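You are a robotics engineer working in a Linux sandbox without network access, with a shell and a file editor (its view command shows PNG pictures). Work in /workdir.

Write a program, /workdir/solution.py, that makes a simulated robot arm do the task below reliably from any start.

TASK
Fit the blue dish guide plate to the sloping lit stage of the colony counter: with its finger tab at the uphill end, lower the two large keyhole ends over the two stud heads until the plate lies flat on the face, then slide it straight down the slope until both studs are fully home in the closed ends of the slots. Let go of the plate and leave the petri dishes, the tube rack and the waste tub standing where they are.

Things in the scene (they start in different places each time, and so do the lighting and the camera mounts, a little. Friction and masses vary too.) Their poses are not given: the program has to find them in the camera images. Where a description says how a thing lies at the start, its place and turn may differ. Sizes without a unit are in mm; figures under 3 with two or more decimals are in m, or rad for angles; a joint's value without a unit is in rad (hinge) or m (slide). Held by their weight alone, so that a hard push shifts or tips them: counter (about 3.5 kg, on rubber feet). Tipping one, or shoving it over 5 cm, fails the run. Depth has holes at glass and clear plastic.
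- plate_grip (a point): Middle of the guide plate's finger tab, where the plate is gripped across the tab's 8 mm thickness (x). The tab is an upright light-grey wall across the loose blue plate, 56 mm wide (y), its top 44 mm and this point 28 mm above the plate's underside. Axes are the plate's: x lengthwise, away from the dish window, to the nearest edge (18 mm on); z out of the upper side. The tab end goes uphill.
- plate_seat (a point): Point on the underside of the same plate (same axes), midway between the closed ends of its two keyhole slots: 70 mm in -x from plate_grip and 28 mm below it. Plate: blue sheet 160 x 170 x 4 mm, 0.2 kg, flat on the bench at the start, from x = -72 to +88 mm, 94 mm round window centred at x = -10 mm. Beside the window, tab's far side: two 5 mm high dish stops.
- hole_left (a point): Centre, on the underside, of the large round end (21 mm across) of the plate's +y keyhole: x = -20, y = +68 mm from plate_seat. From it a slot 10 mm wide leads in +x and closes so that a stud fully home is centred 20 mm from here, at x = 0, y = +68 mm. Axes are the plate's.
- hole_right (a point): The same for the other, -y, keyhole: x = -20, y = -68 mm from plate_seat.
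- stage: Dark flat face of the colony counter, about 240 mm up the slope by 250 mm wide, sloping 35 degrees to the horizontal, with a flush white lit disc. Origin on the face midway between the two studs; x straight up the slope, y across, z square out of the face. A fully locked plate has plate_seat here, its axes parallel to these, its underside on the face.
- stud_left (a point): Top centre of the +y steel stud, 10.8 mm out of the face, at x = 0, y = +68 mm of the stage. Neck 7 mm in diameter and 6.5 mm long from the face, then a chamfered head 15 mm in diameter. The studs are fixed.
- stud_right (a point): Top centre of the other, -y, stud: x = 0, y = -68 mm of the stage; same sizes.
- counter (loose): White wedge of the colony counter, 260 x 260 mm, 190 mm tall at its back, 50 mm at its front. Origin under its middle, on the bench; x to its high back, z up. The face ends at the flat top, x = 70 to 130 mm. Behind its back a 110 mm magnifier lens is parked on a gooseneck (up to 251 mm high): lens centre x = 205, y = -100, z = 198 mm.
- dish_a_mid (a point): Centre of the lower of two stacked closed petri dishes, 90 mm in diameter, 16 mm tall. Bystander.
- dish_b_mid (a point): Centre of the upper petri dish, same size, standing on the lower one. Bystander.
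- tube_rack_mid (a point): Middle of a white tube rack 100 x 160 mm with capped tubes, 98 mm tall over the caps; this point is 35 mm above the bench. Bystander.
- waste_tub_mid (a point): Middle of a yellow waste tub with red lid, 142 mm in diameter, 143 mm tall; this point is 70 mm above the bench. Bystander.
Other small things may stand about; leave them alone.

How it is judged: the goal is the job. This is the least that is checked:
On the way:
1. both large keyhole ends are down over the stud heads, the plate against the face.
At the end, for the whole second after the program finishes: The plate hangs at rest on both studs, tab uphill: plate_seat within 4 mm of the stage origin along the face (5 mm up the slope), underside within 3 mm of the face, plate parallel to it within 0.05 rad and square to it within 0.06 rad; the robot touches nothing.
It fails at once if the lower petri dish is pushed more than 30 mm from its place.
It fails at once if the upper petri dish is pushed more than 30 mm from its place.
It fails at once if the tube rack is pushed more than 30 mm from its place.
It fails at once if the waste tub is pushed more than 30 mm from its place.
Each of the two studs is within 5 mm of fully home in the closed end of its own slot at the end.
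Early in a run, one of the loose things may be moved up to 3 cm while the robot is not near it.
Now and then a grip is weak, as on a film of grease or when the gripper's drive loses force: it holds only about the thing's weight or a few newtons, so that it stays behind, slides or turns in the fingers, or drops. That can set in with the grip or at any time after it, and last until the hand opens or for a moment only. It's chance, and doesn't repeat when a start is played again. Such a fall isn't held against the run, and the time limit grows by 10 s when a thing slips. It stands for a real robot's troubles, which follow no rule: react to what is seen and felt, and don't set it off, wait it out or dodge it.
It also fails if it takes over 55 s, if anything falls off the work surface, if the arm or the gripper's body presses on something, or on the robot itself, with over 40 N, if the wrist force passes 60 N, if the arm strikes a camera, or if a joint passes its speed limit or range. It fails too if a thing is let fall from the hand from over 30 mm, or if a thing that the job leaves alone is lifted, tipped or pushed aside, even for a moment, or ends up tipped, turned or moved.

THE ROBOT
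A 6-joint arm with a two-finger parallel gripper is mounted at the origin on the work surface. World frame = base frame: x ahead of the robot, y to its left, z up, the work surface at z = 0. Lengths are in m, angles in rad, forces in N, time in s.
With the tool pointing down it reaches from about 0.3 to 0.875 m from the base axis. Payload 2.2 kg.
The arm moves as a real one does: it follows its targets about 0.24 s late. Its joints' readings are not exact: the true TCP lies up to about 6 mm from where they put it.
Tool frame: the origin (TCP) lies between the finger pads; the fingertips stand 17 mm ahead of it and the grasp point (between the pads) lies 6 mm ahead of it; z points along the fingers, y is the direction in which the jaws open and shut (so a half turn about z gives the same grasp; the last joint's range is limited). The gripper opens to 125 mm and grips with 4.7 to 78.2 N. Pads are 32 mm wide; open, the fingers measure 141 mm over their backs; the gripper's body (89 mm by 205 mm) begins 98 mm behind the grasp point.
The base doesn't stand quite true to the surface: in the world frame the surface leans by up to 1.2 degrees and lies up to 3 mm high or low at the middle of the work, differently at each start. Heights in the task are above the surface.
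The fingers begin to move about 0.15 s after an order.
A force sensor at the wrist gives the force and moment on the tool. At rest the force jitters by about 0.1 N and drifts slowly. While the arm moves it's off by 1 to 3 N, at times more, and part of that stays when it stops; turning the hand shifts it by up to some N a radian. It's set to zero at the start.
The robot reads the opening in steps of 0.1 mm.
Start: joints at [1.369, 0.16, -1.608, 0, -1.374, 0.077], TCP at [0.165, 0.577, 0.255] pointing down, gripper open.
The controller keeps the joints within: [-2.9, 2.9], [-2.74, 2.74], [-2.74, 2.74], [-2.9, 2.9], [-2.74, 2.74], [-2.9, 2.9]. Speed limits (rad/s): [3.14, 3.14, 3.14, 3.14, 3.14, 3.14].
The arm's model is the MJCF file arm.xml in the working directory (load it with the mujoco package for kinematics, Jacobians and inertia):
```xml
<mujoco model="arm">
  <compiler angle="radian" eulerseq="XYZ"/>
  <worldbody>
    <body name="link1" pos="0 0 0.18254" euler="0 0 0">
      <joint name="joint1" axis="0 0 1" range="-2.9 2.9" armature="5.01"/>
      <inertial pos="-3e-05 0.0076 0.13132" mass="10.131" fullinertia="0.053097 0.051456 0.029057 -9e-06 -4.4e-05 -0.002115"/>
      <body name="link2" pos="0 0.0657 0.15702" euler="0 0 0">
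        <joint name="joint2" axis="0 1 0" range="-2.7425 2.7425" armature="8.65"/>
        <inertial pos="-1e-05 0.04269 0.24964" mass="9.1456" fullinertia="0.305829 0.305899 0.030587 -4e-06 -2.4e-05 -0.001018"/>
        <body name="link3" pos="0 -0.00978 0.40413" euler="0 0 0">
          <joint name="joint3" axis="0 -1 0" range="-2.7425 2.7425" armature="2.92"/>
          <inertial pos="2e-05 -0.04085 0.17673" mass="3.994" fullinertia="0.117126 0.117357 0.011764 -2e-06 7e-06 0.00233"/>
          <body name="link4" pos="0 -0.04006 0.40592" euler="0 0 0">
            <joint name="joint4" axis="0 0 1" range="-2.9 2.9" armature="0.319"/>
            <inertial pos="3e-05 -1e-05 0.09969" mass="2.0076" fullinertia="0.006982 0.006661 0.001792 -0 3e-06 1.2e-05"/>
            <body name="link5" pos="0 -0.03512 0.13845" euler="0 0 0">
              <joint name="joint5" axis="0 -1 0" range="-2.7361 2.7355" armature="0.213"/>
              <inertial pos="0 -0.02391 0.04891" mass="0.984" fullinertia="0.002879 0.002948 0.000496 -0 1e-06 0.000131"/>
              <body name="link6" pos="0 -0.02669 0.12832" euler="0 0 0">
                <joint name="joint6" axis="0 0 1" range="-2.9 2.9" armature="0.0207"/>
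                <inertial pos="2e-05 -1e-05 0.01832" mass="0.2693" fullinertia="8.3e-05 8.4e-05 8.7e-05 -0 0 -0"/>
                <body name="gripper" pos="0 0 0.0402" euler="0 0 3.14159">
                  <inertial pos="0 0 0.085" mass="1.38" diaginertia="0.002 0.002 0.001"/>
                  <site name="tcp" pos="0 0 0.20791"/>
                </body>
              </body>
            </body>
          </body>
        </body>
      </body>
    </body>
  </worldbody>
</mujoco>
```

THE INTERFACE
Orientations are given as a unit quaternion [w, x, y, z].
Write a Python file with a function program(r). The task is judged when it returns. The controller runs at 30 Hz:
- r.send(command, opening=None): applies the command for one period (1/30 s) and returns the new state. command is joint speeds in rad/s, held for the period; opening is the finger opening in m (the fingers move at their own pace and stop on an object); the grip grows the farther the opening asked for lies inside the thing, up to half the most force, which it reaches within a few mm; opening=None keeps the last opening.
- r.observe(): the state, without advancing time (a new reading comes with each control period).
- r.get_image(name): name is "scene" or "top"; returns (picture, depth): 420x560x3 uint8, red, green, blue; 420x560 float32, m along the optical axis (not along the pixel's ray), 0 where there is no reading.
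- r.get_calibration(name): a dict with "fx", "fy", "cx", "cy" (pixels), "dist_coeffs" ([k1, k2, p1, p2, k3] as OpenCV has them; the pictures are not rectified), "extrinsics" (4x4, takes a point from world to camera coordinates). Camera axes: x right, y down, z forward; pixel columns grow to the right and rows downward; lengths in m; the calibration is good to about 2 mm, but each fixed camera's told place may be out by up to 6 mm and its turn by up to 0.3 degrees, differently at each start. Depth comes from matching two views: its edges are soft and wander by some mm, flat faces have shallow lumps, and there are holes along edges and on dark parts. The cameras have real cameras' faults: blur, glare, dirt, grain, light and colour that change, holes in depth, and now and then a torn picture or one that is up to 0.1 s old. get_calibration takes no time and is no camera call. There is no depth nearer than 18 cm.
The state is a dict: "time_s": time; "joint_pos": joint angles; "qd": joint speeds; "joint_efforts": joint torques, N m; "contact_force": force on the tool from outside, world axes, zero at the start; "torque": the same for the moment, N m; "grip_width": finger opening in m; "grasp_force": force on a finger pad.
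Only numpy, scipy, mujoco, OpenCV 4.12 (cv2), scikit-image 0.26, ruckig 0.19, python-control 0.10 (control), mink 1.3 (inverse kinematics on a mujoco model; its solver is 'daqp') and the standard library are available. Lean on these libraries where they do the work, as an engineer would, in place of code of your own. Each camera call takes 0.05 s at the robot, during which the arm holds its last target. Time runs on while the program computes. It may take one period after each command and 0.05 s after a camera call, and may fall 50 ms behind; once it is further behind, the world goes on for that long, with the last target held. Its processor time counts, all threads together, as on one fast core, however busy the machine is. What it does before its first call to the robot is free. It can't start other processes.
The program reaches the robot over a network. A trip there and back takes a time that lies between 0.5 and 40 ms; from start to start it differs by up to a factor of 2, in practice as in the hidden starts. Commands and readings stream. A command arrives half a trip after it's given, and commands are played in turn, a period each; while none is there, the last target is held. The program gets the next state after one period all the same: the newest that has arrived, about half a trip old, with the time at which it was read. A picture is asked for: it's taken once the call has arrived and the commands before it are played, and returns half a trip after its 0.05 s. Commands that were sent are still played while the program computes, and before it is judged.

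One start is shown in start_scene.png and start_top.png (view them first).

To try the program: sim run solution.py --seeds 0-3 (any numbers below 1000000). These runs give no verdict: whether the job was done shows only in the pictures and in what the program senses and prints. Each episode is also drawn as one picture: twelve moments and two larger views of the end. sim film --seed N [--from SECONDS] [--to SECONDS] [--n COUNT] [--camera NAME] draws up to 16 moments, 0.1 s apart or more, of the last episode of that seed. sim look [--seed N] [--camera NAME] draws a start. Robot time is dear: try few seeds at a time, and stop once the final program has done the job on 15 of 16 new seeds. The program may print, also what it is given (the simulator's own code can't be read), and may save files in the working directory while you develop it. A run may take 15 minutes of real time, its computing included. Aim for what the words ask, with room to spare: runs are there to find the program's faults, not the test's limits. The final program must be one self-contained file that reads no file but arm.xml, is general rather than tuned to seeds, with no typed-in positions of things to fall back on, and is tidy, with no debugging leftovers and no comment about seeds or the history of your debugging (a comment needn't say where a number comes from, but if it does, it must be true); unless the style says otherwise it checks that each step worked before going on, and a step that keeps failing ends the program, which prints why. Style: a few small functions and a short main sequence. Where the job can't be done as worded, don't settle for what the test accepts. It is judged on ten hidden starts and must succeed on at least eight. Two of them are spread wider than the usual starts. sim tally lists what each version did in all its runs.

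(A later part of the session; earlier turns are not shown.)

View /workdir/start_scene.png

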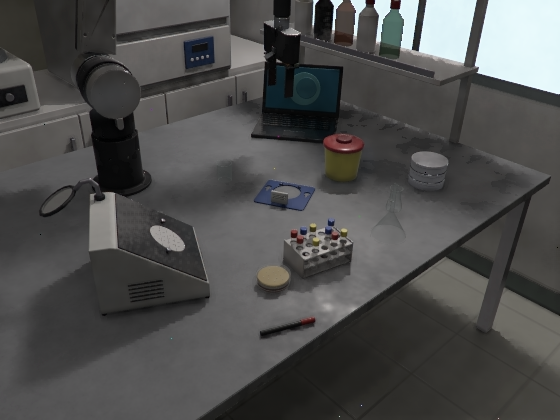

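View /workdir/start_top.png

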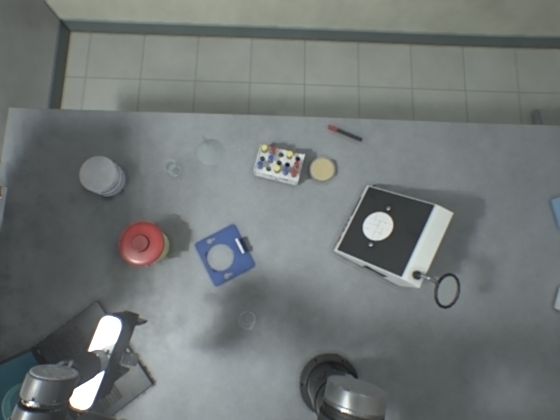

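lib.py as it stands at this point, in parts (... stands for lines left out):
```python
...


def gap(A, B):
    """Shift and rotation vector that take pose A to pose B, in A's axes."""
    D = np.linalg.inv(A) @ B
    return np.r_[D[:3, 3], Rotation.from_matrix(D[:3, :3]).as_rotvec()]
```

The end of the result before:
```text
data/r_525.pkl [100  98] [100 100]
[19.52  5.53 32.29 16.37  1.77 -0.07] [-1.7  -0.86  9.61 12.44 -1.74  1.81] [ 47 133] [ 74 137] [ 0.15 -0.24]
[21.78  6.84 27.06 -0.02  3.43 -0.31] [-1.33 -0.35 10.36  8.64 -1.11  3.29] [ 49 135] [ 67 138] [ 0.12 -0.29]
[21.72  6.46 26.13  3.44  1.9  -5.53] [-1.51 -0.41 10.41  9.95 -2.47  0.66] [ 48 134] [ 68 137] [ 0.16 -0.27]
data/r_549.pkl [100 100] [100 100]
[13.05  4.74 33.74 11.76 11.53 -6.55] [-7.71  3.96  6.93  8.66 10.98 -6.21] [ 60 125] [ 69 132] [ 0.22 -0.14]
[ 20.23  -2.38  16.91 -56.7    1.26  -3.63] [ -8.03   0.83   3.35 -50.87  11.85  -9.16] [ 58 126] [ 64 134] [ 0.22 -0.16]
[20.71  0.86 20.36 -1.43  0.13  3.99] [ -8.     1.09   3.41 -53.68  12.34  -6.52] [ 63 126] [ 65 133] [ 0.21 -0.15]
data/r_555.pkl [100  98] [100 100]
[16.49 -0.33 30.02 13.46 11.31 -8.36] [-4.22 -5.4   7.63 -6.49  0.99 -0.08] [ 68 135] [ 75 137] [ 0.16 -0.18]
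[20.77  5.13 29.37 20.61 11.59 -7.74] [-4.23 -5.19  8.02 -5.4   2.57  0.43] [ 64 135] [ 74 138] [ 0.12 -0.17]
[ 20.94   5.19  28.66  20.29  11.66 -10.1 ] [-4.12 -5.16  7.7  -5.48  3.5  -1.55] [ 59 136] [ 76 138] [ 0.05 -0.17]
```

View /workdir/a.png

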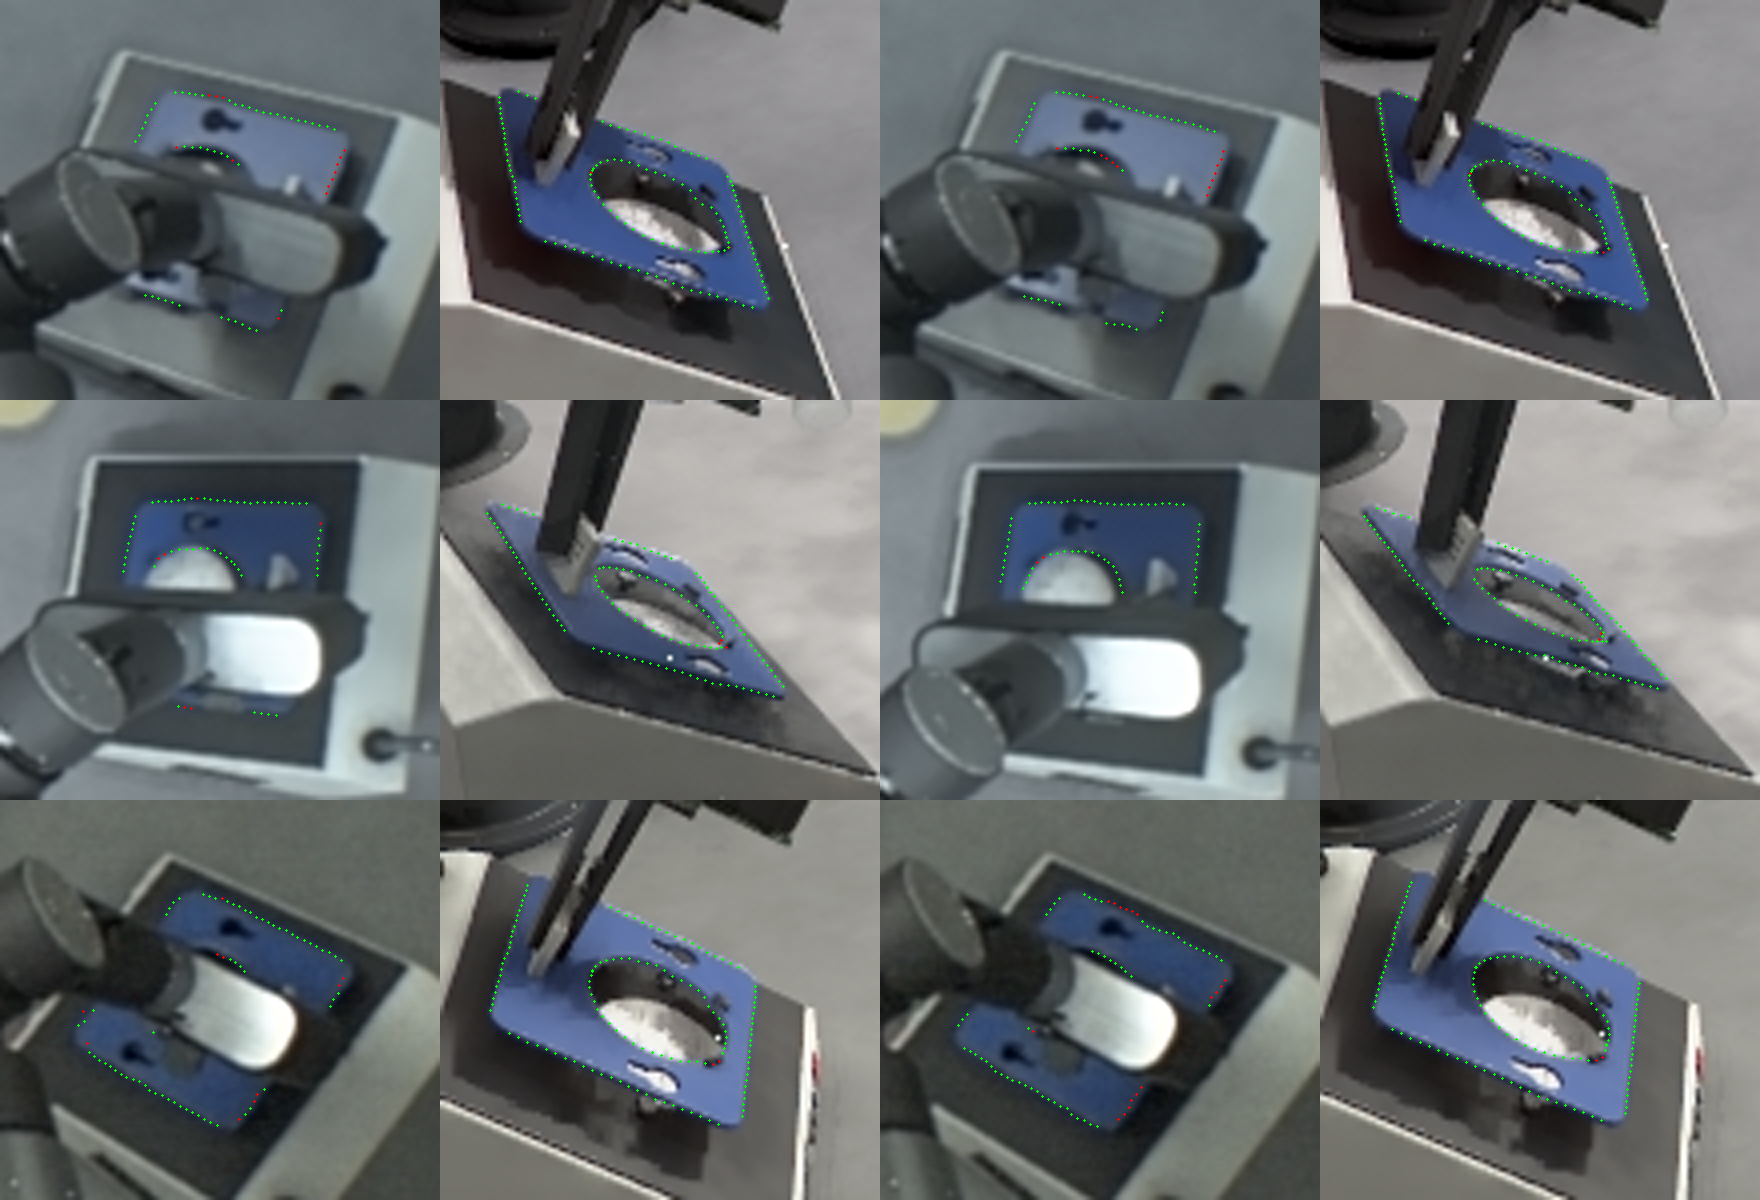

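```bash
cd /workdir; rm -f lib.py; cat > solution.py <<'E'
"""Hangs the dish guide plate on the two studs of the colony counter's stage.

Depth gives rough poses, which are refined by fitting the things' edges in both pictures. The held
plate is measured against the stage in the same way, so the cameras' and the arm's errors cancel.
Poses are 4x4 matrices; lengths are in m.
"""
import cv2
import mink
import mujoco
import numpy as np
import ruckig
from scipy import ndimage
from scipy.optimize import least_squares
from scipy.spatial.transform import Rotation

DT = 1 / 30
SLOPE = np.radians(35)
DISC_X, DISC_R, FACE_TOP = -0.010, 0.050, 0.130    # lit disc and upper edge of the face, in stage axes
STUDS = np.array([[0, 0.068, 0], [0, -0.068, 0]])
PLATE_X, PLATE_Y, PLATE_Z = (-0.072, 0.088), 0.085, 0.004
WINDOW_X, WINDOW_R = -0.010, 0.047
SLOT = 0.020                                       # from a keyhole's large end to its closed end
TAB = (0.070, 0, 0.028)
LEAN = np.radians(22)                              # the hand leans so that the top camera sees past it
OPEN = 0.044
CARRY, APPROACH, HOVER = 0.12, 0.08, 0.02          # heights of the plate over the bench and the face
MODEL = mujoco.MjModel.from_xml_path("arm.xml")


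class Setback(Exception):
    """A step did not work."""


# ---------------------------------------------------------------- geometry

def pose(xyz=(0, 0, 0), rotvec=(0, 0, 0)):
    T = np.eye(4)
    T[:3, :3] = Rotation.from_rotvec(rotvec).as_matrix()
    T[:3, 3] = xyz
    return T


def frame(origin, z, x=(1, 0, 0)):
    y = np.cross(z, x) / np.linalg.norm(np.cross(z, x))
    return np.vstack([np.c_[np.cross(y, z), y, z, origin], (0, 0, 0, 1)])


def apply(T, points):
    return points @ T[:3, :3].T + T[:3, 3]


def local(T, points):
    return (points - T[:3, 3]) @ T[:3, :3]


def gap(A, B):
    """Shift and rotation vector that take pose A to pose B, in A's axes."""
    D = np.linalg.inv(A) @ B
    return np.r_[D[:3, 3], Rotation.from_matrix(D[:3, :3]).as_rotvec()]


def fit_plane(points):
    keep = np.ones(len(points), bool)
    for _ in range(5):
        centre = points[keep].mean(0)
        normal = np.linalg.eigh(np.cov(points[keep].T))[1][:, 0]
        off = np.abs((points - centre) @ normal)
        keep = off < 3.5 * np.median(off)
    return centre, normal * np.sign(normal[2])


def side(a, b, count):
    """Rows of x, y and normal along a straight edge; the normal points to the right of the way from a to b."""
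    along = np.subtract(b, a) / np.hypot(*np.subtract(b, a))
    return np.c_[np.linspace(a + 0.014 * along, b - 0.014 * along, count), np.tile(along[::-1] * (1, -1), (count, 1))]


def ring(x, radius, count, outward):
    angle = np.arange(count) * 2 * np.pi / count
    normal = np.c_[np.cos(angle), np.sin(angle)]
    return np.c_[normal * radius + (x, 0), normal * outward]


# A model is a picture channel, a thickness, and edge points whose normals point to where the channel falls.
CORNERS = [(PLATE_X[0], -PLATE_Y), (PLATE_X[1], -PLATE_Y), (PLATE_X[1], PLATE_Y), (PLATE_X[0], PLATE_Y)]
PLATE = "blue", PLATE_Z, np.vstack([side(CORNERS[i - 1], CORNERS[i], 24) for i in range(4)]
                                   + [ring(WINDOW_X, WINDOW_R, 48, -1)])
STAGE = "grey", 0.0, np.vstack([side((FACE_TOP, 0.125), (FACE_TOP, -0.125), 40), ring(DISC_X, DISC_R, 60, 1)])


# ---------------------------------------------------------------- vision

def sample(image, uv, order=1):
    return ndimage.map_coordinates(image, [uv[..., 1], uv[..., 0]], order=order, mode="nearest")


class Camera:
    def __init__(self, r, name):
        self.r, self.name = r, name
        cal = r.get_calibration(name)
        self.K = np.array([[cal["fx"], 0, cal["cx"]], [0, cal["fy"], cal["cy"]], [0, 0, 1]])
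        self.dist = np.asarray(cal["dist_coeffs"], float)
        self.told = np.linalg.inv(cal["extrinsics"])
        self.shift = np.zeros(3)                   # correction to the told place
        pixels = np.mgrid[:420, :560][::-1].reshape(2, -1).T.astype(float)
        rays = cv2.undistortPoints(pixels[:, None], self.K, self.dist).reshape(420, 560, 2)
        self.rays = np.dstack([rays, np.ones((420, 560))])

    def shoot(self):
        """The median of three pictures leaves out a torn or stale one."""
        (a, b, c), depths = zip(*(self.r.get_image(self.name) for _ in range(3)))
        red, green, blue = cv2.split(np.clip(c, np.minimum(a, b), np.maximum(a, b)).astype(np.float32))
        self.channels = {"grey": (red + green + blue) / 3, "blue": blue - (red + green) / 2}
        self.depth = sum(depths) / np.maximum(sum((d > 0).astype(np.float32) for d in depths), 1)
        self.nearest = cv2.erode(np.where(self.depth > 0, self.depth, np.float32(9)), np.ones((5, 5)))

    def cloud(self):
        return apply(self.told, self.rays * self.depth[..., None]) + self.shift

    def project(self, points):
        p = local(self.told, points - self.shift)
        xy = p[..., :2] / p[..., 2:]
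        r2 = (xy ** 2).sum(-1, keepdims=True)
        k1, k2, _, _, k3 = self.dist
        return xy * (1 + r2 * (k1 + r2 * (k2 + r2 * k3))) * self.K.diagonal()[:2] + self.K[:2, 2]

    def match(self, channel, T, templates, step):
        """Finds the best template on the xy plane of T, within 60 mm of its origin: score, index, x and y."""
        reach = round(0.06 / step)
        half = len(templates[0]) // 2 + reach
        y, x = np.mgrid[-half:half + 1, -half:half + 1] * step
        flat = sample(self.channels[channel], self.project(apply(T, np.dstack([x, y, 0 * x]))))
        scores = np.array([cv2.matchTemplate(flat, t.astype(np.float32), cv2.TM_CCOEFF_NORMED) for t in templates])
        index, row, column = np.unravel_index(scores.argmax(), scores.shape)
        return scores.max(), index, (column - reach) * step, (row - reach) * step

    def edges(self, model, T, reach):
        """Looks across each edge of the model, reach pixels to either side, for the channel's steepest fall.

        Returns the model points that were found, their pixels and normals there, and how many are in view.
        """
        channel, thickness, outline = model
        points, normals = (np.c_[part, np.zeros(len(part))] for part in np.hsplit(outline, 2))
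        facing_away = ((local(T, self.told[:3, 3]) - points) * normals).sum(1) < 0
        points[:, 2] = thickness * facing_away
        uv = self.project(apply(T, points))
        along = self.project(apply(T, points + 0.001 * np.cross((0, 0, 1), normals))) - uv
        along /= np.linalg.norm(along, axis=1, keepdims=True)
        across = along[:, ::-1] * (1, -1)
        across *= np.sign(((self.project(apply(T, points + 0.001 * normals)) - uv) * across).sum(1, keepdims=True))
        s = np.arange(-reach - 2, reach + 2.01, 0.25)
        lines = uv[:, None] + s[:, None] * across[:, None]
        profile = np.mean([sample(self.channels[channel], lines + k * along[:, None]) for k in (-1, 0, 1)], 0)
        fall = -4 * ndimage.gaussian_filter1d(profile, 3, order=1, mode="nearest")[:, 8:-8]
        peak = np.clip(fall.argmax(1), 1, fall.shape[1] - 2)
        a, b, c = (fall[np.arange(len(fall)), peak + k] for k in (-1, 0, 1))
        offset = s[8 + peak] + 0.125 * (a - c) / np.minimum(a - 2 * b + c, -1e-6)
        in_view = sample(self.nearest, uv, 0) > local(self.told, apply(T, points))[:, 2] - 0.06
        good = in_view & (b > a) & (b >= c) & (b > max(3.0, 0.35 * np.percentile(b, 85)))
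        return points[good], (uv + offset[:, None] * across)[good], across[good], in_view.sum()


def fit_edges(cams, model, guess, axes, sigma, shift_sigma=0.0):
    """Fits a model to the pictures. Returns its pose and the share of the edges in view that agree.

    sigma is the guess's uncertainty along and about axes. How far blur has moved each camera's edges
    is fitted too and, given a shift_sigma, so are the cameras' places.
    """
    n = len(cams)
    scale = np.r_[sigma, np.full(n, 0.3), np.full(3 * n if shift_sigma else 0, shift_sigma)]
    pivot = frame(guess[:3, 3], axes[:3, 2], axes[:3, 0])
    rest = np.linalg.inv(pivot) @ guess

    def unpack(x):
        v = x * scale
        for cam, shift in zip(cams, v[6 + n:].reshape(-1, 3)):
            cam.shift = shift
        return pivot @ pose(v[:3], v[3:6]) @ rest, v[6:6 + n]

    def misses(x):
        T, blurs = unpack(x)
        return np.concatenate([((cam.project(apply(T, points)) - uv) * across).sum(1) + blur
                               for cam, blur, (points, uv, across, _) in zip(cams, blurs, found)])

    def cost(x):
        e = misses(x) / (0.2 * reach + 0.2)
        return np.r_[0.7 * np.sign(e) * np.sqrt(np.log1p(e ** 2)), x]

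    x = np.zeros(len(scale))
    for reach in (12, 6, 3, 2, 2):
        found = [cam.edges(model, unpack(x)[0], reach) for cam in cams]
        x = least_squares(cost, x, method="lm", max_nfev=8 * (len(x) + 1), ftol=1e-3).x
    share = (np.abs(misses(x)) < 1.0).sum() / max(sum(f[3] for f in found), len(model[2]) / 2)
    return unpack(x)[0], share


def rough_bench(cam):
    p = cam.cloud()[::3, ::3].reshape(-1, 3)
    return frame(*fit_plane(p[(np.abs(p[:, 2]) < 0.03) & (np.hypot(p[:, 0], p[:, 1]) < 0.875)]))


def rough_stage(cam, bench):
    """The largest patch of depth with the stage's slope, and the lit disc on it."""
    p = local(bench, cam.cloud())
    seen = (cam.depth > 0) & (p[..., 2] > 0.03) & (p[..., 2] < 0.2)
    sums = cv2.GaussianBlur(np.dstack([p, np.ones(seen.shape)]) * seen[..., None], (0, 0), 2.5)
    n = np.cross(*np.gradient(sums[..., :3] / (sums[..., 3:] + 1e-9), axis=(0, 1)))
    sloping = seen & (np.abs(np.arctan2(np.hypot(n[..., 0], n[..., 1]), np.abs(n[..., 2])) - SLOPE) < 0.2)
    labels, count = ndimage.label(ndimage.binary_opening(ndimage.binary_closing(sloping), iterations=2))
    if not count:
        raise Setback("no sloping face in view")
    centre, normal = fit_plane(p[seen & (labels == 1 + np.bincount(labels.ravel())[1:].argmax())])
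    face = bench @ pose(centre, (0, 0, np.arctan2(-normal[1], -normal[0]))) @ pose(rotvec=(0, -SLOPE, 0))
    _, _, x, y = cam.match("grey", face, [np.hypot(*np.mgrid[-32:33, -32:33]) * 0.002 < DISC_R], 0.002)
    return face @ pose((x - DISC_X, y, 0))


def rough_plates(cam, bench):
    """For each large blue patch, its plane and the turn at which the plate's shape matches it best."""
    p = cam.cloud()
    near = (cam.depth > 0) & (np.abs(local(bench, p)[..., 2] - 0.13) < 0.17) & (np.hypot(p[..., 0], p[..., 1]) < 0.95)
    blue = cv2.GaussianBlur(cam.channels["blue"], (0, 0), 1)
    labels, _ = ndimage.label(ndimage.binary_closing(near & (blue > np.median(blue[near]) + 14)))
    sizes = np.bincount(labels.ravel())[1:]
    turns = np.radians(np.arange(0, 360, 5))
    v, u = np.mgrid[-42:43, -42:43] * 0.003
    grids = ((u * np.cos(t) + v * np.sin(t), v * np.cos(t) - u * np.sin(t)) for t in turns)
    shapes = [(x > PLATE_X[0]) & (x < PLATE_X[1]) & (np.abs(y) < PLATE_Y) & (np.hypot(x - WINDOW_X, y) > WINDOW_R)
              for x, y in grids]
    for i in np.argsort(-sizes)[:3]:
        if sizes[i] > 200:
            plane = frame(*fit_plane(p[near & (labels == i + 1)]))
            score, turn, x, y = cam.match("blue", plane, shapes, 0.003)
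            if score > 0.5:
                yield plane @ pose((x, y, -PLATE_Z), (0, 0, turns[turn]))


class Scene:
    """What the cameras know: the bench, the stage and, on request, the plate."""

    def __init__(self, r):
        self.cams = [Camera(r, "top"), Camera(r, "scene")]
        self.bench = self.stage = None

    def look(self):
        for cam in self.cams:
            cam.shoot()

    def find_stage(self):
        """Also shifts the two cameras so that they agree on where the stage is."""
        self.bench = rough_bench(self.cams[0])
        guess = rough_stage(self.cams[0], self.bench)
        stage, share = fit_edges(self.cams, STAGE, guess, self.bench, [0.01, 0.01, 0.004, 0.004, 0.004, 0.04], 0.006)
        if share < 0.7:
            raise Setback("the stage was not found")
        self.stage = stage

    def track_stage(self):
        """Follows the counter if it has been moved on the bench."""
        stage, share = fit_edges(self.cams, STAGE, self.stage, self.bench, [0.02, 0.02, 3e-4, 1e-3, 1e-3, 0.1])
        if share > 0.7 and np.linalg.norm(gap(self.stage, stage) * (1, 1, 1, 0.1, 0.1, 0.1)) > 0.0015:
            self.stage = stage

    def find_plate(self, *expected):
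        """Tries the expected pose first, then searches each camera's picture."""
        best, best_share = None, 0.6
        for guesses in [expected] + [rough_plates(cam, self.bench) for cam in self.cams]:
            for guess in guesses:
                plate, share = fit_edges(self.cams, PLATE, guess, guess, [0.015] * 3 + [0.08] * 3)
                if share > 0.8:
                    return plate
                if share > best_share:
                    best, best_share = plate, share
        if best is None:
            raise Setback("the plate was not found")
        return best

    def obstacles(self):
        p = self.cams[0].cloud()[::2, ::2].reshape(-1, 3)
        return p[np.abs(local(self.bench, p)[:, 2] - 0.13) < 0.1]

    def studs_in(self, plate):
        """The feet of the studs, in the plate's axes, from where each is fully home."""
        return local(plate, apply(self.stage, STUDS)) - STUDS

    def on_studs(self, plate):
        x, y, z = self.studs_in(plate).T
        return np.all((x > -SLOT - 0.005) & (x < 0.005) & (np.abs(y) < 0.005) & (np.abs(z) < 0.004))

    def is_home(self, plate):
        return self.on_studs(plate) and self.studs_in(plate)[:, 0].min() > -0.0025


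# ---------------------------------------------------------------- arm

def trajectory(start, goal, speed):
    """One point for each control period of a smooth straight move."""
    n = len(start)
    order, path = ruckig.InputParameter(n), ruckig.Trajectory(n)
    order.current_position, order.target_position = list(start), list(goal)
    order.max_velocity, order.max_acceleration, order.max_jerk = [speed] * n, [2.5 * speed] * n, [12 * speed] * n
    order.synchronization = ruckig.Synchronization.Phase
    ruckig.Ruckig(n).calculate(order, path)
    return [np.array(path.at_time(min(t, path.duration))[0]) for t in np.arange(DT, path.duration + DT, DT)]


class Arm:
    def __init__(self, r):
        self.r = r
        self.config = mink.Configuration(MODEL)
        self.task = mink.FrameTask("tcp", "site", position_cost=1.0, orientation_cost=0.3)
        self.limits = [mink.ConfigurationLimit(MODEL, min_distance_from_limits=0.06)]
        self.state = r.observe()
        self.q = self.start = np.array(self.state["joint_pos"])    # q is where the commands so far lead
        self.grasp = None                                          # the TCP in the held plate's axes

    def fk(self, q):
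        self.config.update(q)
        return self.config.get_transform_frame_to_world("tcp", "site").as_matrix()

    def ik(self, T, q, steps=2):
        self.config.update(q)
        self.task.set_target(mink.SE3.from_matrix(T))
        for _ in range(steps):
            dq = mink.solve_ik(self.config, [self.task], 1.0, "daqp", damping=1e-5, limits=self.limits)
            self.config.integrate_inplace(dq, 0.25 / max(np.abs(dq).max(), 0.25))
        return self.config.q

    def tcp(self):
        return self.fk(self.state["joint_pos"])

    def force(self):
        return np.array(self.state["contact_force"])

    def holding(self):
        return self.grasp is not None and self.state["grip_width"] > 0.004

    def step(self, q, opening=None):
        speeds = (q - self.q) / DT
        speeds *= 2.2 / max(np.abs(speeds).max(), 2.2)
        self.q = self.q + speeds * DT
        self.state = self.r.send(speeds, opening)

    def wait(self, seconds, opening=None):
        for _ in range(round(seconds / DT)):
            self.step(self.q, opening)

    def sync(self):
        """At rest and touching nothing: takes up the sag between the commands and the readings."""
        self.state = self.r.observe()
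        self.q = np.array(self.state["joint_pos"])

    def follow(self, targets, opening=None):
        limit = np.linalg.norm(self.force()) + 18
        for q in targets:
            self.step(q, opening)
            if np.linalg.norm(self.force()) > limit:
                self.step(np.array(self.state["joint_pos"]))
                raise Setback("the hand ran into something")

    def swing(self, q, opening=None):
        self.follow(trajectory(self.q, q, 1.1), opening)

    def move(self, T, speed=0.3):
        start = self.fk(self.q)
        way = gap(start, T)
        length = max(np.linalg.norm(way[:3]), 0.3 * np.linalg.norm(way[3:]), 1e-5)
        parts = (way * s / length for s in trajectory([0], [length], speed))
        self.follow(self.ik(start @ pose(part[:3], part[3:]), self.q) for part in parts)

    def shift(self, by):
        self.move(pose(by) @ self.fk(self.q))

    def touch(self, direction, distance, speed, force):
        """Creeps along direction until it meets that force, and stays there. Returns whether it did."""
        start, tare = self.fk(self.q), self.force()
        for s in np.arange(0, distance + 0.4 * speed, speed * DT):
            self.step(self.ik(pose(direction * min(s, distance)) @ start, self.q))
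            if (tare - self.force()) @ direction > force:
                reached = (self.tcp() - start)[:3, 3] @ direction
                self.step(self.ik(pose(direction * reached) @ start, self.q))
                return True
        return False


# ---------------------------------------------------------------- the job

def choose_grasp(arm, scene, plate):
    """A grasp of the tab that is clear of obstacles and in reach here and at the stage, and joints above it."""
    inward = np.sign(scene.stage[:3, 1] @ scene.stage[:3, 3])
    obstacles = scene.obstacles()
    for lean in inward * LEAN * np.array([1, 0, -1]):
        options = []
        for flip in (1, -1):
            grasp = pose(TAB, (lean, 0, 0)) @ frame((0, 0, 0.006), (0, 0, -1), (0, flip, 0))
            x, y, z = local(plate @ grasp, obstacles).T
            if np.sum((np.abs(x) < 0.052) & (np.abs(y) < 0.110) & (z < -0.080) & (z > -0.25)) > 3:
                continue
            q, joints, miss = np.r_[arm.start[:5], -flip], [], 0.0
            for T in (scene.stage @ grasp, plate @ grasp, plate @ pose((0, 0, 0.2)) @ grasp):
                q = arm.ik(T, q, 25)
                joints.append(q)
                miss += np.abs(gap(arm.fk(q), T)).max()
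            if miss < 0.002:
                options.append((np.abs(joints)[:, 5].max(), grasp, q))
        if options:
            return min(options, key=lambda option: option[0])[1:]
    raise Setback("the tab is out of reach")


def settle_and_look(arm, scene):
    arm.wait(0.4)
    scene.look()
    arm.sync()


def straddle_tab(arm, scene, plate):
    """Puts the open fingers on either side of the tab, their height found by touch. Returns the plate and grasp."""
    grasp, q = choose_grasp(arm, scene, plate)
    arm.swing(q, OPEN)
    arm.move(plate @ pose((0, 0, 0.06)) @ grasp)
    for _ in range(3):
        settle_and_look(arm, scene)
        before, plate = plate, scene.find_plate(plate)
        if np.abs(gap(before, plate)[:3]).max() < 0.005:
            break
        arm.move(plate @ pose((0, 0, 0.06)) @ grasp)
    arm.move(plate @ pose((0, 0, 0.04)) @ grasp)
    arm.move(plate @ pose((0, 0, 0.01)) @ grasp, 0.1)
    arm.wait(0.3)
    if not arm.touch(-plate[:3, 2], 0.04, 0.015, 3.0):
        raise Setback("the fingertips did not meet the plate")
    arm.shift(0.005 * plate[:3, 2])
    arm.wait(0.2)
    return plate, grasp


def grip(arm, grasp):
    for _ in range(3):
        arm.wait(0.8, 0.0)
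        if abs(arm.state["grip_width"] - 0.008) < 0.002 and arm.state["grasp_force"] > 25:
            arm.grasp = grasp
            return
        arm.wait(0.6, OPEN)
    raise Setback("no firm grip on the tab")


def check_held(arm):
    if not arm.holding():
        raise Setback("the plate slipped out of the fingers")


def measure_held(arm, scene):
    """Sees where the held plate is, and updates the grasp."""
    check_held(arm)
    plate = scene.find_plate(arm.tcp() @ np.linalg.inv(arm.grasp))
    grasp = np.linalg.inv(plate) @ arm.tcp()
    if np.linalg.norm(grasp[:3, 3] - TAB) > 0.045 or grasp[2, 2] > -0.55:
        raise Setback("the plate has turned too far in the fingers")
    arm.grasp = grasp
    return plate


def carry(arm, scene, plate):
    """Lifts the plate and brings it over the stage."""
    for x, y, z in scene.studs_in(plate):
        if -SLOT < x < 0.005 and abs(y) < 0.006 and abs(z) < 0.005:    # caught on one stud
            arm.move(pose(plate[:3, :3] @ (x + SLOT, y, 0)) @ arm.fk(arm.q), 0.03)
    arm.shift(0.02 * plate[:3, 2])
    arm.shift((0, 0, CARRY - 0.02))
    scene.look()
    check_held(arm)
    scene.track_stage()
    arm.move(scene.stage @ pose((SLOT, 0, APPROACH)) @ arm.grasp)
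    settle_and_look(arm, scene)
    scene.track_stage()
    measure_held(arm, scene)


def align(arm, scene, goal):
    for _ in range(4):
        arm.move(goal @ arm.grasp, 0.15)
        settle_and_look(arm, scene)
        error = gap(goal, measure_held(arm, scene))
        if np.abs(error[:3]).max() < 0.002 and np.abs(error[3:]).max() < 0.02:
            break
    arm.move(goal @ arm.grasp, 0.15)
    arm.wait(0.3)


def lower_onto_studs(arm, scene):
    """Lowers the large keyhole ends over the studs; after a miss, tries a little to either side."""
    for y in (0, 0, 0.003, -0.003):
        align(arm, scene, scene.stage @ pose((SLOT, y, HOVER)))
        arm.touch(-scene.stage[:3, 2], HOVER + 0.005, 0.012, 5.0)
        arm.wait(0.3)
        scene.look()
        if scene.on_studs(measure_held(arm, scene)):
            return
        print("the keyholes missed the studs")
        arm.shift(0.012 * scene.stage[:3, 2])
    raise Setback("the keyholes would not go over the studs")


def slide_home(arm, scene, distance):
    if not arm.touch(-scene.stage[:3, 0], distance, 0.009, 9.0):
        print("no stop was felt at the end of the slots")


def let_go(arm, up):
    arm.wait(0.7, OPEN)
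    arm.grasp = None
    arm.shift(0.06 * up)


def recover(arm, scene, spot):
    """Sets a held plate down at spot, on the bench, and takes the arm out of the cameras' view."""
    if arm.holding():
        arm.shift((0, 0, 0.04))
        arm.move(spot @ pose((0, 0, CARRY)) @ arm.grasp)
        arm.move(spot @ pose((0, 0, 0.03)) @ arm.grasp, 0.1)
        arm.wait(0.3)
        if not arm.touch(-spot[:3, 2], 0.06, 0.02, 4.0) and arm.holding():
            raise Setback("the plate could not be set down")
        arm.wait(0.7, OPEN)
    arm.grasp = None
    arm.shift(-0.05 * arm.tcp()[:3, 2])
    arm.shift((0, 0, max(0.0, 0.28 - arm.fk(arm.q)[2, 3])))
    arm.swing(arm.start, OPEN)
    arm.wait(0.2)


def fit_plate(arm, scene, plate):
    """Takes the plate from where it lies to fully home, and checks that it is."""
    plate, grasp = straddle_tab(arm, scene, plate)
    if scene.on_studs(plate):
        slide_home(arm, scene, SLOT + OPEN / 2 + 0.01)    # the uphill finger pushes the tab
        arm.shift(0.01 * scene.stage[:3, 0])
    else:
        grip(arm, grasp)
        carry(arm, scene, plate)
        lower_onto_studs(arm, scene)
        slide_home(arm, scene, SLOT + 0.008)
    let_go(arm, scene.stage[:3, 2])
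    settle_and_look(arm, scene)
    if not scene.is_home(scene.find_plate(scene.stage)):
        raise Setback("the plate is not fully home")


def program(r):
    arm, scene, spot = Arm(r), Scene(r), None
    try:
        for _ in range(4):
            try:
                scene.look()
                arm.sync()
                if scene.stage is None:
                    scene.find_stage()
                scene.track_stage()
                plate = scene.find_plate()
                spot = plate if spot is None else spot
                if not scene.is_home(plate):
                    fit_plate(arm, scene, plate)
                print("done: the plate is home on both studs")
                return
            except Setback as why:
                print("setback:", why)
                recover(arm, scene, spot)
        print("giving up: four attempts failed")
    except Setback as why:
        print("giving up:", why)
E
cat > dbg.py <<'E'

# ---- development wrapper
import pickle as _pk
np.set_printoptions(suppress=True,precision=1,linewidth=170)
_G={'log':[],'shots':[]}
def _t(): return '%5.1f'%_G['arm'].state['time_s']
_ai=Arm.__init__
def _a(self,r): _G['arm']=self;_ai(self,r)
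Arm.__init__=_a
_si=Scene.__init__
def _s(self,r): _G['sc']=self;_si(self,r)
Scene.__init__=_s
_st=Arm.step
def _step(self,q,opening=None):
    p=self.state;_st(self,q,opening);s=self.state
    _G['log'].append(np.r_[s['time_s'],self.q,s['joint_pos'],s['contact_force'],s['torque'],s['grip_width'],s['grasp_force']])
    if self.grasp is not None and opening is None:
        k=(s['grasp_force']>25,min(round(abs(s['grip_width']-.0078)/.002),3))
        if k!=_G.get('k',(True,0)): print(_t(),'  GRIP w %.1f f %.1f'%(s['grip_width']*1e3,s['grasp_force']))
        _G['k']=k
Arm.step=_step
_fe=fit_edges
def fit_edges(cams,model,guess,axes,sigma,shift_sigma=0.0):
    T,sh=_fe(cams,model,guess,axes,sigma,shift_sigma);S=_G['sc'].stage
    if model is STAGE:
        if S is None: print(_t(),'stage %.2f'%sh,T[:3,3]*1e3,'yaw %.0f'%np.degrees(np.arctan2(T[1,0],T[0,0])))
        elif sh<.85 or np.abs(gap(guess,T)[:3]).max()>.001: print(_t(),'stage %.2f'%sh,gap(guess,T)*1e3)
    elif np.linalg.norm(gap(S,T)[:3])<.15: print(_t(),'plate %.2f in stage'%sh,gap(S,T)*1e3,'vs guess',gap(guess,T)*1e3)
    else: print(_t(),'plate %.2f'%sh,T[:3,3]*1e3,'yaw %.0f tilt %.0f'%(np.degrees(np.arctan2(T[1,0],T[0,0])),np.degrees(np.arccos(T[2,2]))),'vs guess',gap(guess,T)*1e3)
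    return T,sh
_to=Arm.touch
def _touch(self,d,*a):
    p=self.tcp();f=self.force();k=_to(self,d,*a);S=_G['sc'].stage
    print(_t(),'touch',k,'went %.1f'%((self.tcp()-p)[:3,3]@d*1e3),'dF(stage)',(self.force()-f)@S[:3,:3],gap(S,self.tcp()@np.linalg.inv(self.grasp))*1e3 if self.grasp is not None else '');return k
Arm.touch=_touch
_sh=Camera.shoot
def _shoot(self):
    _sh(self);_G['shots'].append((self.name,_G['arm'].state['time_s'],{k:v.astype(np.float16) for k,v in self.channels.items()},self.depth.astype(np.float16)))
Camera.shoot=_shoot
_pr=program
def program(r):
    try: _pr(r)
    finally:
        sc=_G['sc'];_pk.dump(dict(log=np.array(_G['log']),shots=_G['shots'][:2]+_G['shots'][2:][-36:],S=sc.stage,B=sc.bench,cal={c.name:r.get_calibration(c.name) for c in sc.cams},shift=[c.shift for c in sc.cams]),open('data/run_%d_%d.pkl'%(sc.stage[0,3]*1e3,-sc.stage[1,3]*1e3),'wb'))
E
cat > go.sh <<'E'
cat solution.py dbg.py > dev.py; sim run dev.py --seeds $1
E
sh go.sh 0-3
```

```text
seed 0: ran (27.35 s, 0.36 s of it while the program computed)
  peaks (forces smoothed over 0.04 s; joint_speed as a share of its limit): {'wrist_N': 12.38, 'joint_speed': 0.34}
  printed:
      0.3 stage 0.99 [ 578.7 -207.5  115.8] yaw -131
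      0.3 plate 0.88 [544.4 344.3  11. ] yaw -58 tilt 0 vs guess [ 0.8 -1.6 12.2 14.2 17.  37.2]
      3.8 plate 0.88 [544.6 344.   11.4] yaw -58 tilt 1 vs guess [ 0.3 -0.1  0.3  9.1  0.1 -4.3]
      7.7 touch True went 25.7 dF(stage) [ 4.5 -0.8  3.4] 
     15.4 plate 0.99 in stage [ 14.1  -4.2  87.4 -14.    4.2   1.4] vs guess [ -5.8  -4.1   7.6 -13.8   4.2   1.1]
     17.2 plate 0.95 in stage [20.4  0.3 20.2 -3.4  6.5 -1.9] vs guess [ 0.3  0.1  0.2 -3.5  6.6 -1.6]
     20.0 touch True went 20.7 dF(stage) [ 0.2 -1.4  6.8] [19.9  0.8 -0.8  2.2  0.7  0. ]
     20.3 plate 0.96 in stage [19.9  1.  -0.4  4.4 -1.  -4.7] vs guess [ 0.  -0.1  0.4  1.3 -1.9 -4.7]
     23.8 touch True went 21.2 dF(stage) [9.7 0.9 0.5] [-1.1  1.7 -1.1  2.4 -9.9 -8.2]
     26.1 plate 0.96 in stage [-0.6  1.5 -0.2  0.2  1.   2.1] vs guess [-0.6  1.5 -0.2  0.2  1.   2.1]
    done: the plate is home on both studs
seed 1: ran (24.96 s, 0.32 s of it while the program computed)
  peaks (forces smoothed over 0.04 s; joint_speed as a share of its limit): {'wrist_N': 9.11, 'joint_speed': 0.35}
  printed:
      0.3 stage 1.00 [ 548.7 -115.   112.7] yaw -101
      0.3 plate 0.97 [464.1 352.6   0.4] yaw -99 tilt 1 vs guess [ 1.4  0.1  4.9  0.1 19.6 15.7]
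      4.0 plate 0.98 [463.6 353.2   0. ] yaw -100 tilt 1 vs guess [-0.5 -0.6 -0.3  2.6  2.4 -9.6]
      7.1 touch True went 16.0 dF(stage) [ 4.  -1.6  3.9] 
     13.2 plate 0.97 in stage [ 11.4   4.9  84.6   2.4  10.1 -12. ] vs guess [ -8.3   5.1   4.7   2.6  10.2 -12.4]
     15.0 plate 0.97 in stage [18.8  0.4 19.9  0.9  3.6  0. ] vs guess [-1.3  0.3 -0.1  0.8  3.6  0.2]
     17.6 touch True went 19.0 dF(stage) [-0.1 -1.7  6.3] [20.4  1.2  0.5  2.7 -0.5  0.2]
     17.9 plate 0.95 in stage [20.5  0.7  0.9  8.9 -1.7 -3.1] vs guess [ 0.1 -0.9  0.5  5.6 -1.6 -3.3]
     21.4 touch True went 23.5 dF(stage) [ 9.7 -3.1 -4. ] [-2.8 -1.2  0.5  2.7 -7.3 -8.3]
     23.7 plate 0.94 in stage [-1.1 -0.1  0.7  8.6 -9.9 -2.3] vs guess [-1.1 -0.1  0.7  8.6 -9.9 -2.3]
    done: the plate is home on both studs
seed 2: ran (25.4 s, 0.38 s of it while the program computed)
  peaks (forces smoothed over 0.04 s; joint_speed as a share of its limit): {'wrist_N': 11.92, 'joint_speed': 0.35}
  printed:
      0.4 stage 0.99 [ 548.  -203.4  110.1] yaw -129
      0.4 plate 0.97 [510.7 264.1   6.1] yaw -109 tilt 1 vs guess [ 4.1 -0.5 16.3  2.3 -5.5 21.7]
      4.1 plate 0.97 [510.2 264.3   5.9] yaw -109 tilt 1 vs guess [-0.1 -0.5 -0.2  0.5  0.3  0.7]
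      7.8 touch True went 23.6 dF(stage) [ 4.9 -1.4  3.5] 
     10.7 stage 0.99 [-22.1  -9.7  15.5   0.    0.1   0.1]
     13.7 plate 0.98 in stage [13.6 -1.1 87.4  2.   8.5 -2.4] vs guess [-6.1 -0.9  7.6  2.1  8.7 -2.8]
     15.6 plate 0.98 in stage [20.2  0.6 20.4  1.  -1.2  1.8] vs guess [ 0.1  0.4  0.4  0.9 -1.1  2. ]
     18.2 touch True went 20.3 dF(stage) [ 0.1 -1.8  7.3] [19.9  1.  -0.2  3.   0.5  0.2]
     18.6 plate 0.90 in stage [20.2  1.7  0.6  6.4  1.4 -4. ] vs guess [ 0.3  0.4  0.8  2.5  0.7 -4.3]
     21.9 touch True went 21.0 dF(stage) [10.   2.8 -0.6] [-0.6  0.5  0.   0.9 -6.  -7. ]
     24.1 plate 0.93 in stage [-0.4 -0.3  0.2  4.4  3.4 -3.9] vs guess [-0.4 -0.3  0.2  4.4  3.4 -3.9]
    done: the plate is home on both studs
seed 3: ran (25.92 s, 0.33 s of it while the program computed)
  peaks (forces smoothed over 0.04 s; joint_speed as a share of its limit): {'wrist_N': 10.61, 'joint_speed': 0.35}
  printed:
      0.3 stage 0.99 [ 525.2 -209.9  114.6] yaw -114
      0.3 plate 0.95 [474.6 297.8   1.6] yaw -111 tilt 2 vs guess [  1.1   0.    3.1  14.6 -16.1 -15.4]
      4.2 plate 0.94 [473.9 297.4   1.5] yaw -111 tilt 1 vs guess [ 0.6 -0.5 -0.1 -0.2 -0.2  1.8]
      7.9 touch True went 23.4 dF(stage) [ 5.1 -1.6  4.6] 
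     10.4   GRIP w 7.9 f 21.4
     10.4   GRIP w 7.8 f 39.1
     14.0 plate 0.91 in stage [17.9  1.1 84.4 11.9 -0.4  5.2] vs guess [-1.9  1.3  4.6 12.1 -0.3  4.7]
     15.8 plate 0.94 in stage [20.4  0.6 20.6 -1.9 -0.5 -5.7] vs guess [ 0.2  0.5  0.6 -1.9 -0.5 -5.5]
     18.6 touch True went 19.9 dF(stage) [-0.2 -1.6  6.8] [20.   1.8 -0.1  4.3  0.4  0.5]
     18.9 plate 0.92 in stage [20.8  2.2  0.7 10.2 -0.9  4.5] vs guess [ 0.8 -0.1  0.9  4.8 -1.   3.3]
     22.4 touch True went 22.5 dF(stage) [ 9.7  2.4 -0.3] [-1.5 -0.1  0.7  2.9 -8.4  1.6]
     24.6 plate 0.94 in stage [-1.   0.   0.2  9.7 -4.8 -1.1] vs guess [-1.   0.   0.2  9.7 -4.8 -1.1]
    done: the plate is home on both studs
seed 0 drawn, picture: /workdir/pics/film_15_0.png
seed 1 drawn, picture: /workdir/pics/film_15_1.png
seed 2 drawn, picture: /workdir/pics/film_15_2.png
seed 3 drawn, picture: /workdir/pics/film_15_3.png
4 run
```

View /workdir/pics/film_15_0.png

```bash
cd /workdir; cat > pl.py <<'E'
import pickle,sys,numpy as np,mujoco
np.set_printoptions(suppress=True,precision=1,linewidth=170)
m=mujoco.MjModel.from_xml_path('arm.xml');d=mujoco.MjData(m)
def fk(q):
    d.qpos[:]=q;mujoco.mj_kinematics(m,d);return d.site_xpos[0].copy()
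D=pickle.load(open(sys.argv[1],'rb'));L=D['log'];S=D['S']
for l in L[::int(sys.argv[4])]:
    if float(sys.argv[2])<l[0]<float(sys.argv[3]): print('%.2f'%l[0],(fk(l[1:7])-S[:3,3])@S[:3,:3]*1e3,(fk(l[7:13])-S[:3,3])@S[:3,:3]*1e3,l[13:16]@S[:3,:3],l[16:19]@S[:3,:3]*10,'%.1f %.1f'%(l[19]*1e3,l[20]))
E
ls data; python3 pl.py data/run_548_11*.pkl 16.5 23.5 4
```

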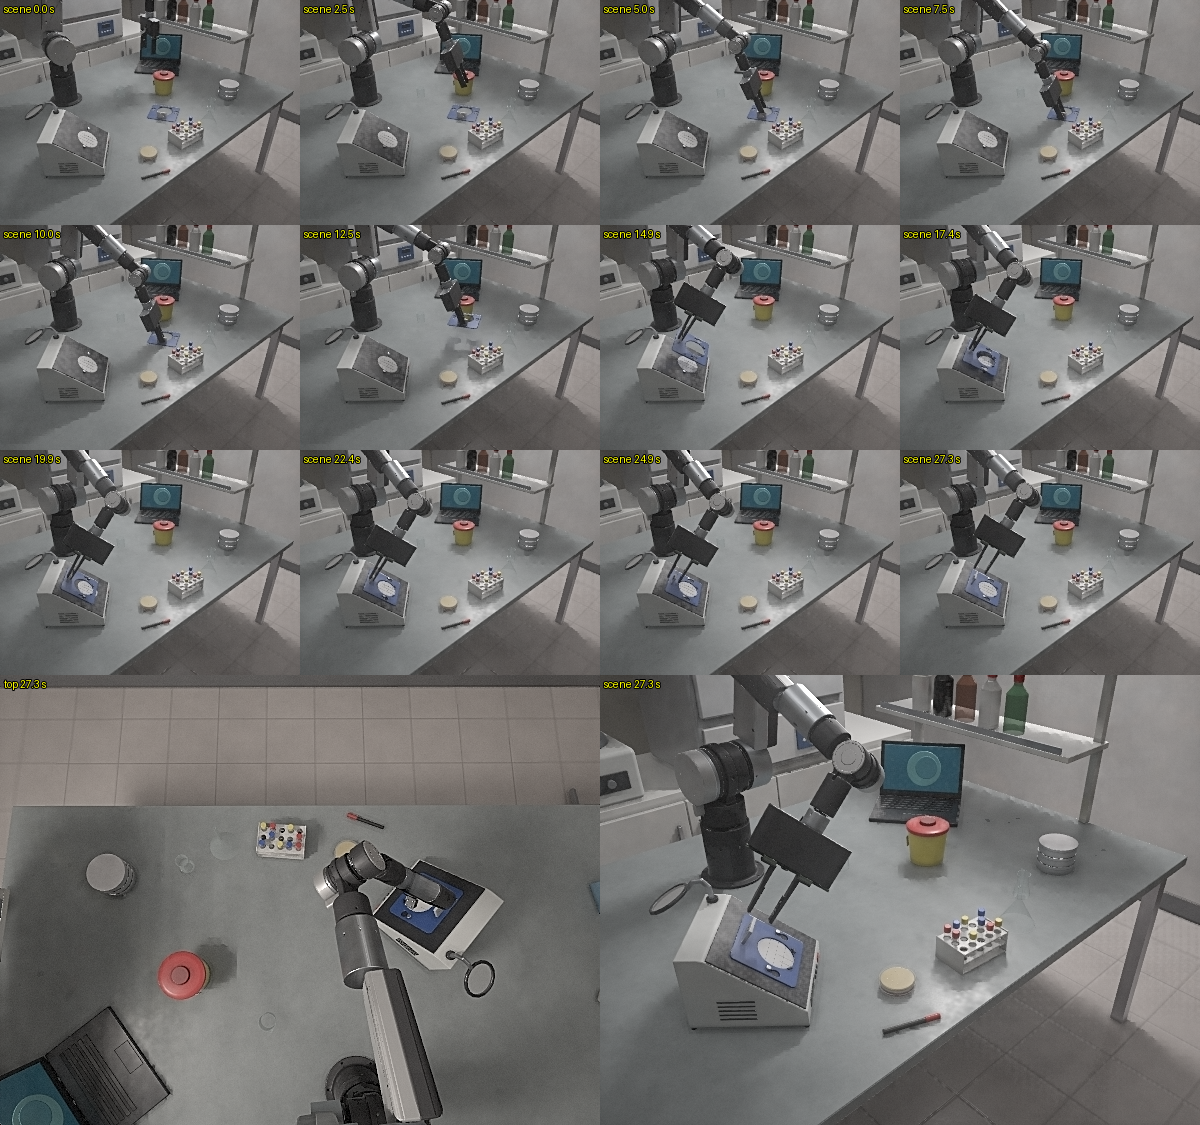

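```text
c0_937.pkl
c1_930.pkl
c2_934.pkl
c3_932.pkl
c4_3386.pkl
c5_3383.pkl
c6_3392.pkl
c7_3389.pkl
r_525.pkl
r_549.pkl
r_555.pkl
run_525_209.pkl
run_548_115.pkl
run_557_176.pkl
run_578_207.pkl
16.54 [99.3 -6.6 38.9] [99.4 -6.6 41.5] [-1.5 -1.5 -1.7] [-6.8 11.   4.7] 7.8 39.1
16.68 [99.3 -6.6 37.3] [99.4 -6.6 39.9] [-1.6 -1.4 -1.7] [-6.6 11.   4.5] 7.8 39.1
16.81 [99.3 -6.6 35.7] [99.3 -6.6 38.3] [-1.8 -1.5 -1.4] [-6.5 11.8  4.5] 7.8 39.1
16.94 [99.3 -6.6 34.1] [99.1 -6.5 36.8] [-2.1 -1.3 -1.4] [-6.6 12.8  4.8] 7.8 39.1
17.07 [99.3 -6.6 32.5] [99.1 -6.6 35.2] [-2.4 -1.4 -1.7] [-6.4 13.4  4.9] 7.8 39.1
17.21 [99.3 -6.6 30.9] [99.2 -6.5 33.6] [-2.8 -1.5 -1.4] [-6.5 13.6  5. ] 7.8 39.1
17.34 [99.3 -6.6 29.3] [99.6 -6.7 31.9] [-1.5 -1.3 -2.1] [-6.4 10.6  4.4] 7.8 39.1
17.48 [99.3 -6.6 27.7] [99.6 -6.3 30.7] [-2.  -2.8  2.1] [-5.4 11.3  4.6] 7.8 39.1
17.61 [99.3 -6.6 30.7] [99.7 -5.1 30.6] [-1.7 -3.5  5.9] [-3.7  9.9  4.5] 7.8 39.1
17.74 [99.3 -6.6 30.7] [99.7 -5.  30.4] [-1.7 -2.2  5. ] [-2.1  9.6  4.2] 7.8 39.1
17.88 [99.3 -6.6 30.7] [99.7 -5.1 30.4] [-1.1  0.1  4.3] [3.1 8.5 4.2] 7.8 39.1
18.32 [98.4 -6.6 30.7] [99.4 -6.5 30.2] [-1.1  0.3  5.1] [4.1 8.4 4.2] 7.8 39.1
18.45 [97.2 -6.6 30.7] [99.2 -6.9 30.2] [-0.7 -0.2  4.4] [2.6 7.5 3.8] 7.8 39.1
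18.58 [96.  -6.6 30.7] [98.6 -7.4 30.2] [-0.3 -1.   3.5] [0.2 6.9 3.3] 7.8 39.1
18.72 [94.8 -6.6 30.7] [97.4 -7.4 30.2] [ 0.2 -1.3  4.7] [-0.1  5.6  3. ] 7.8 39.1
18.85 [93.6 -6.6 30.7] [95.9 -7.4 30.1] [ 0.1 -1.2  5.7] [0.7 5.2 2.5] 7.8 39.1
18.98 [92.4 -6.6 30.7] [94.6 -7.3 30.1] [ 0.2 -1.6  5. ] [-0.2  5.4  2.7] 7.8 39.1
19.12 [91.2 -6.6 30.7] [93.4 -7.2 30.2] [ 0.2 -1.5  4.5] [-0.5  5.9  2.7] 7.8 39.1
19.25 [90.  -6.6 30.7] [92.2 -7.1 30.1] [ 0.3 -1.1  4.5] [-0.9  6.   3.1] 7.8 39.1
19.38 [88.8 -6.6 30.7] [91.  -7.  30.1] [-0.1 -1.2  3.9] [-1.4  6.5  3.2] 7.8 39.1
19.52 [87.6 -6.6 30.7] [89.7 -7.  30.1] [-0.2 -1.3  3.5] [-1.7  6.8  3.2] 7.8 39.1
19.65 [86.4 -6.6 30.7] [88.5 -7.  30.1] [-0.2 -1.4  3. ] [-2.5  7.2  3.4] 7.8 39.1
19.78 [85.2 -6.6 30.7] [87.2 -7.  30.1] [-0.1 -1.2  2.5] [-2.9  7.6  3.5] 7.8 39.1
19.92 [84.  -6.6 30.7] [85.9 -6.9 30.1] [-0.4 -1.3  2. ] [-3.3  7.9  3.7] 7.8 39.1
20.05 [82.8 -6.6 30.7] [84.7 -6.9 30.1] [-0.7 -1.5  1.4] [-4.   8.2  3.9] 7.8 39.1
20.18 [81.6 -6.6 30.7] [83.4 -6.9 30.1] [-0.8 -1.4  0.8] [-4.5  8.9  3.9] 7.8 39.1
20.32 [80.4 -6.6 30.7] [82.2 -6.8 30.1] [-1.  -1.4  0.1] [-4.9  9.4  4.2] 7.8 39.1
20.45 [79.2 -6.6 30.7] [80.9 -6.8 30.1] [-1.5 -1.1 -0.5] [-5.6  9.7  4.3] 7.8 39.1
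20.58 [78.  -6.6 30.7] [79.9 -6.9 30.1] [-1.  -1.4 -1. ] [-5.5 10.1  4.3] 7.8 39.1
20.72 [76.8 -6.6 30.7] [78.8 -6.9 30.1] [-1.2 -1.2 -1.4] [-6.2 10.6  4.5] 7.8 39.1
20.85 [75.6 -6.6 30.7] [77.7 -7.  30.1] [-0.9 -1.4 -1.8] [-6.4  9.8  3.6] 7.8 39.1
20.98 [74.4 -6.6 30.7] [77.3 -7.  30.2] [ 0.8 -1.7 -1.4] [-7.2  5.7  1.1] 7.8 39.1
21.12 [73.2 -6.6 30.7] [76.9 -7.1 30.3] [ 3.  -2.2 -1.1] [-7.7 -0.1 -2.5] 7.8 39.1
21.25 [72.  -6.6 30.7] [76.4 -7.2 30.4] [ 5.8 -2.6 -0.8] [-8.2 -6.8 -6.7] 7.9 39.1
21.38 [71.3 -6.6 30.7] [76.2 -7.2 30.5] [ 8.2 -3.  -0.2] [ -8.1 -12.4  -9.3] 7.9 39.1
21.52 [76.2 -6.6 30.7] [76.1 -7.2 30.6] [ 8.8 -3.1  0.1] [ -7.9 -13.9  -9.9] 7.9 39.1
21.65 [76.2 -6.6 30.7] [72.8 -5.5 31.7] [-2.6 -1.3  0.7] [-4.4 10.7  4. ] 21.0 0.0
21.78 [76.2 -6.6 30.7] [74.1 -5.4 31.9] [-0.5 -1.6  0.1] [-4.8  8.7  3.3] 42.1 0.0
21.92 [76.2 -6.6 30.7] [75.2 -5.2 32. ] [-0.1 -1.5  0.4] [-4.6  8.1  3. ] 43.9 0.0
22.05 [76.2 -6.6 30.7] [75.6 -5.5 31.7] [-0.  -1.2  0.4] [-4.4  8.2  3.2] 44.0 0.0
22.18 [76.2 -6.6 30.8] [76.  -6.1 31. ] [-0.3 -1.4  0.4] [-4.6  8.2  3.1] 44.0 0.0
22.32 [76.2 -6.6 35.5] [76.1 -6.4 30.7] [-0.1 -1.1  0.2] [-4.5  8.2  3. ] 44.0 0.0
22.45 [76.2 -6.6 50.2] [76.9 -8.1 30.8] [ 0.1 -1.2 -0.6] [-4.9  8.1  2.9] 44.0 0.0
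22.58 [76.2 -6.6 69.6] [76.9 -8.3 39.3] [-0.3 -0.6  0.2] [-4.9  8.3  3.2] 44.0 0.0
22.72 [76.2 -6.6 85. ] [76.8 -6.6 56.5] [ 0.7 -1.1 -0.1] [-4.3  8.4  2.9] 44.0 0.0
22.85 [76.2 -6.6 90.4] [76.4 -5.8 73.8] [-0.4 -0.9  1. ] [-4.2  8.3  3.1] 44.0 0.0
22.98 [76.2 -6.6 90.7] [76.  -5.8 84.7] [ 0.1 -1.   1.4] [-4.2  8.5  3. ] 44.0 0.0
23.12 [76.2 -6.6 90.7] [76.  -6.6 88.2] [-0.4 -1.5  0.3] [-4.5  8.3  3. ] 44.0 0.0
23.25 [76.2 -6.6 90.7] [76.2 -6.9 89.3] [-0.1 -1.4  0.3] [-4.6  8.3  3.1] 44.0 0.0
```

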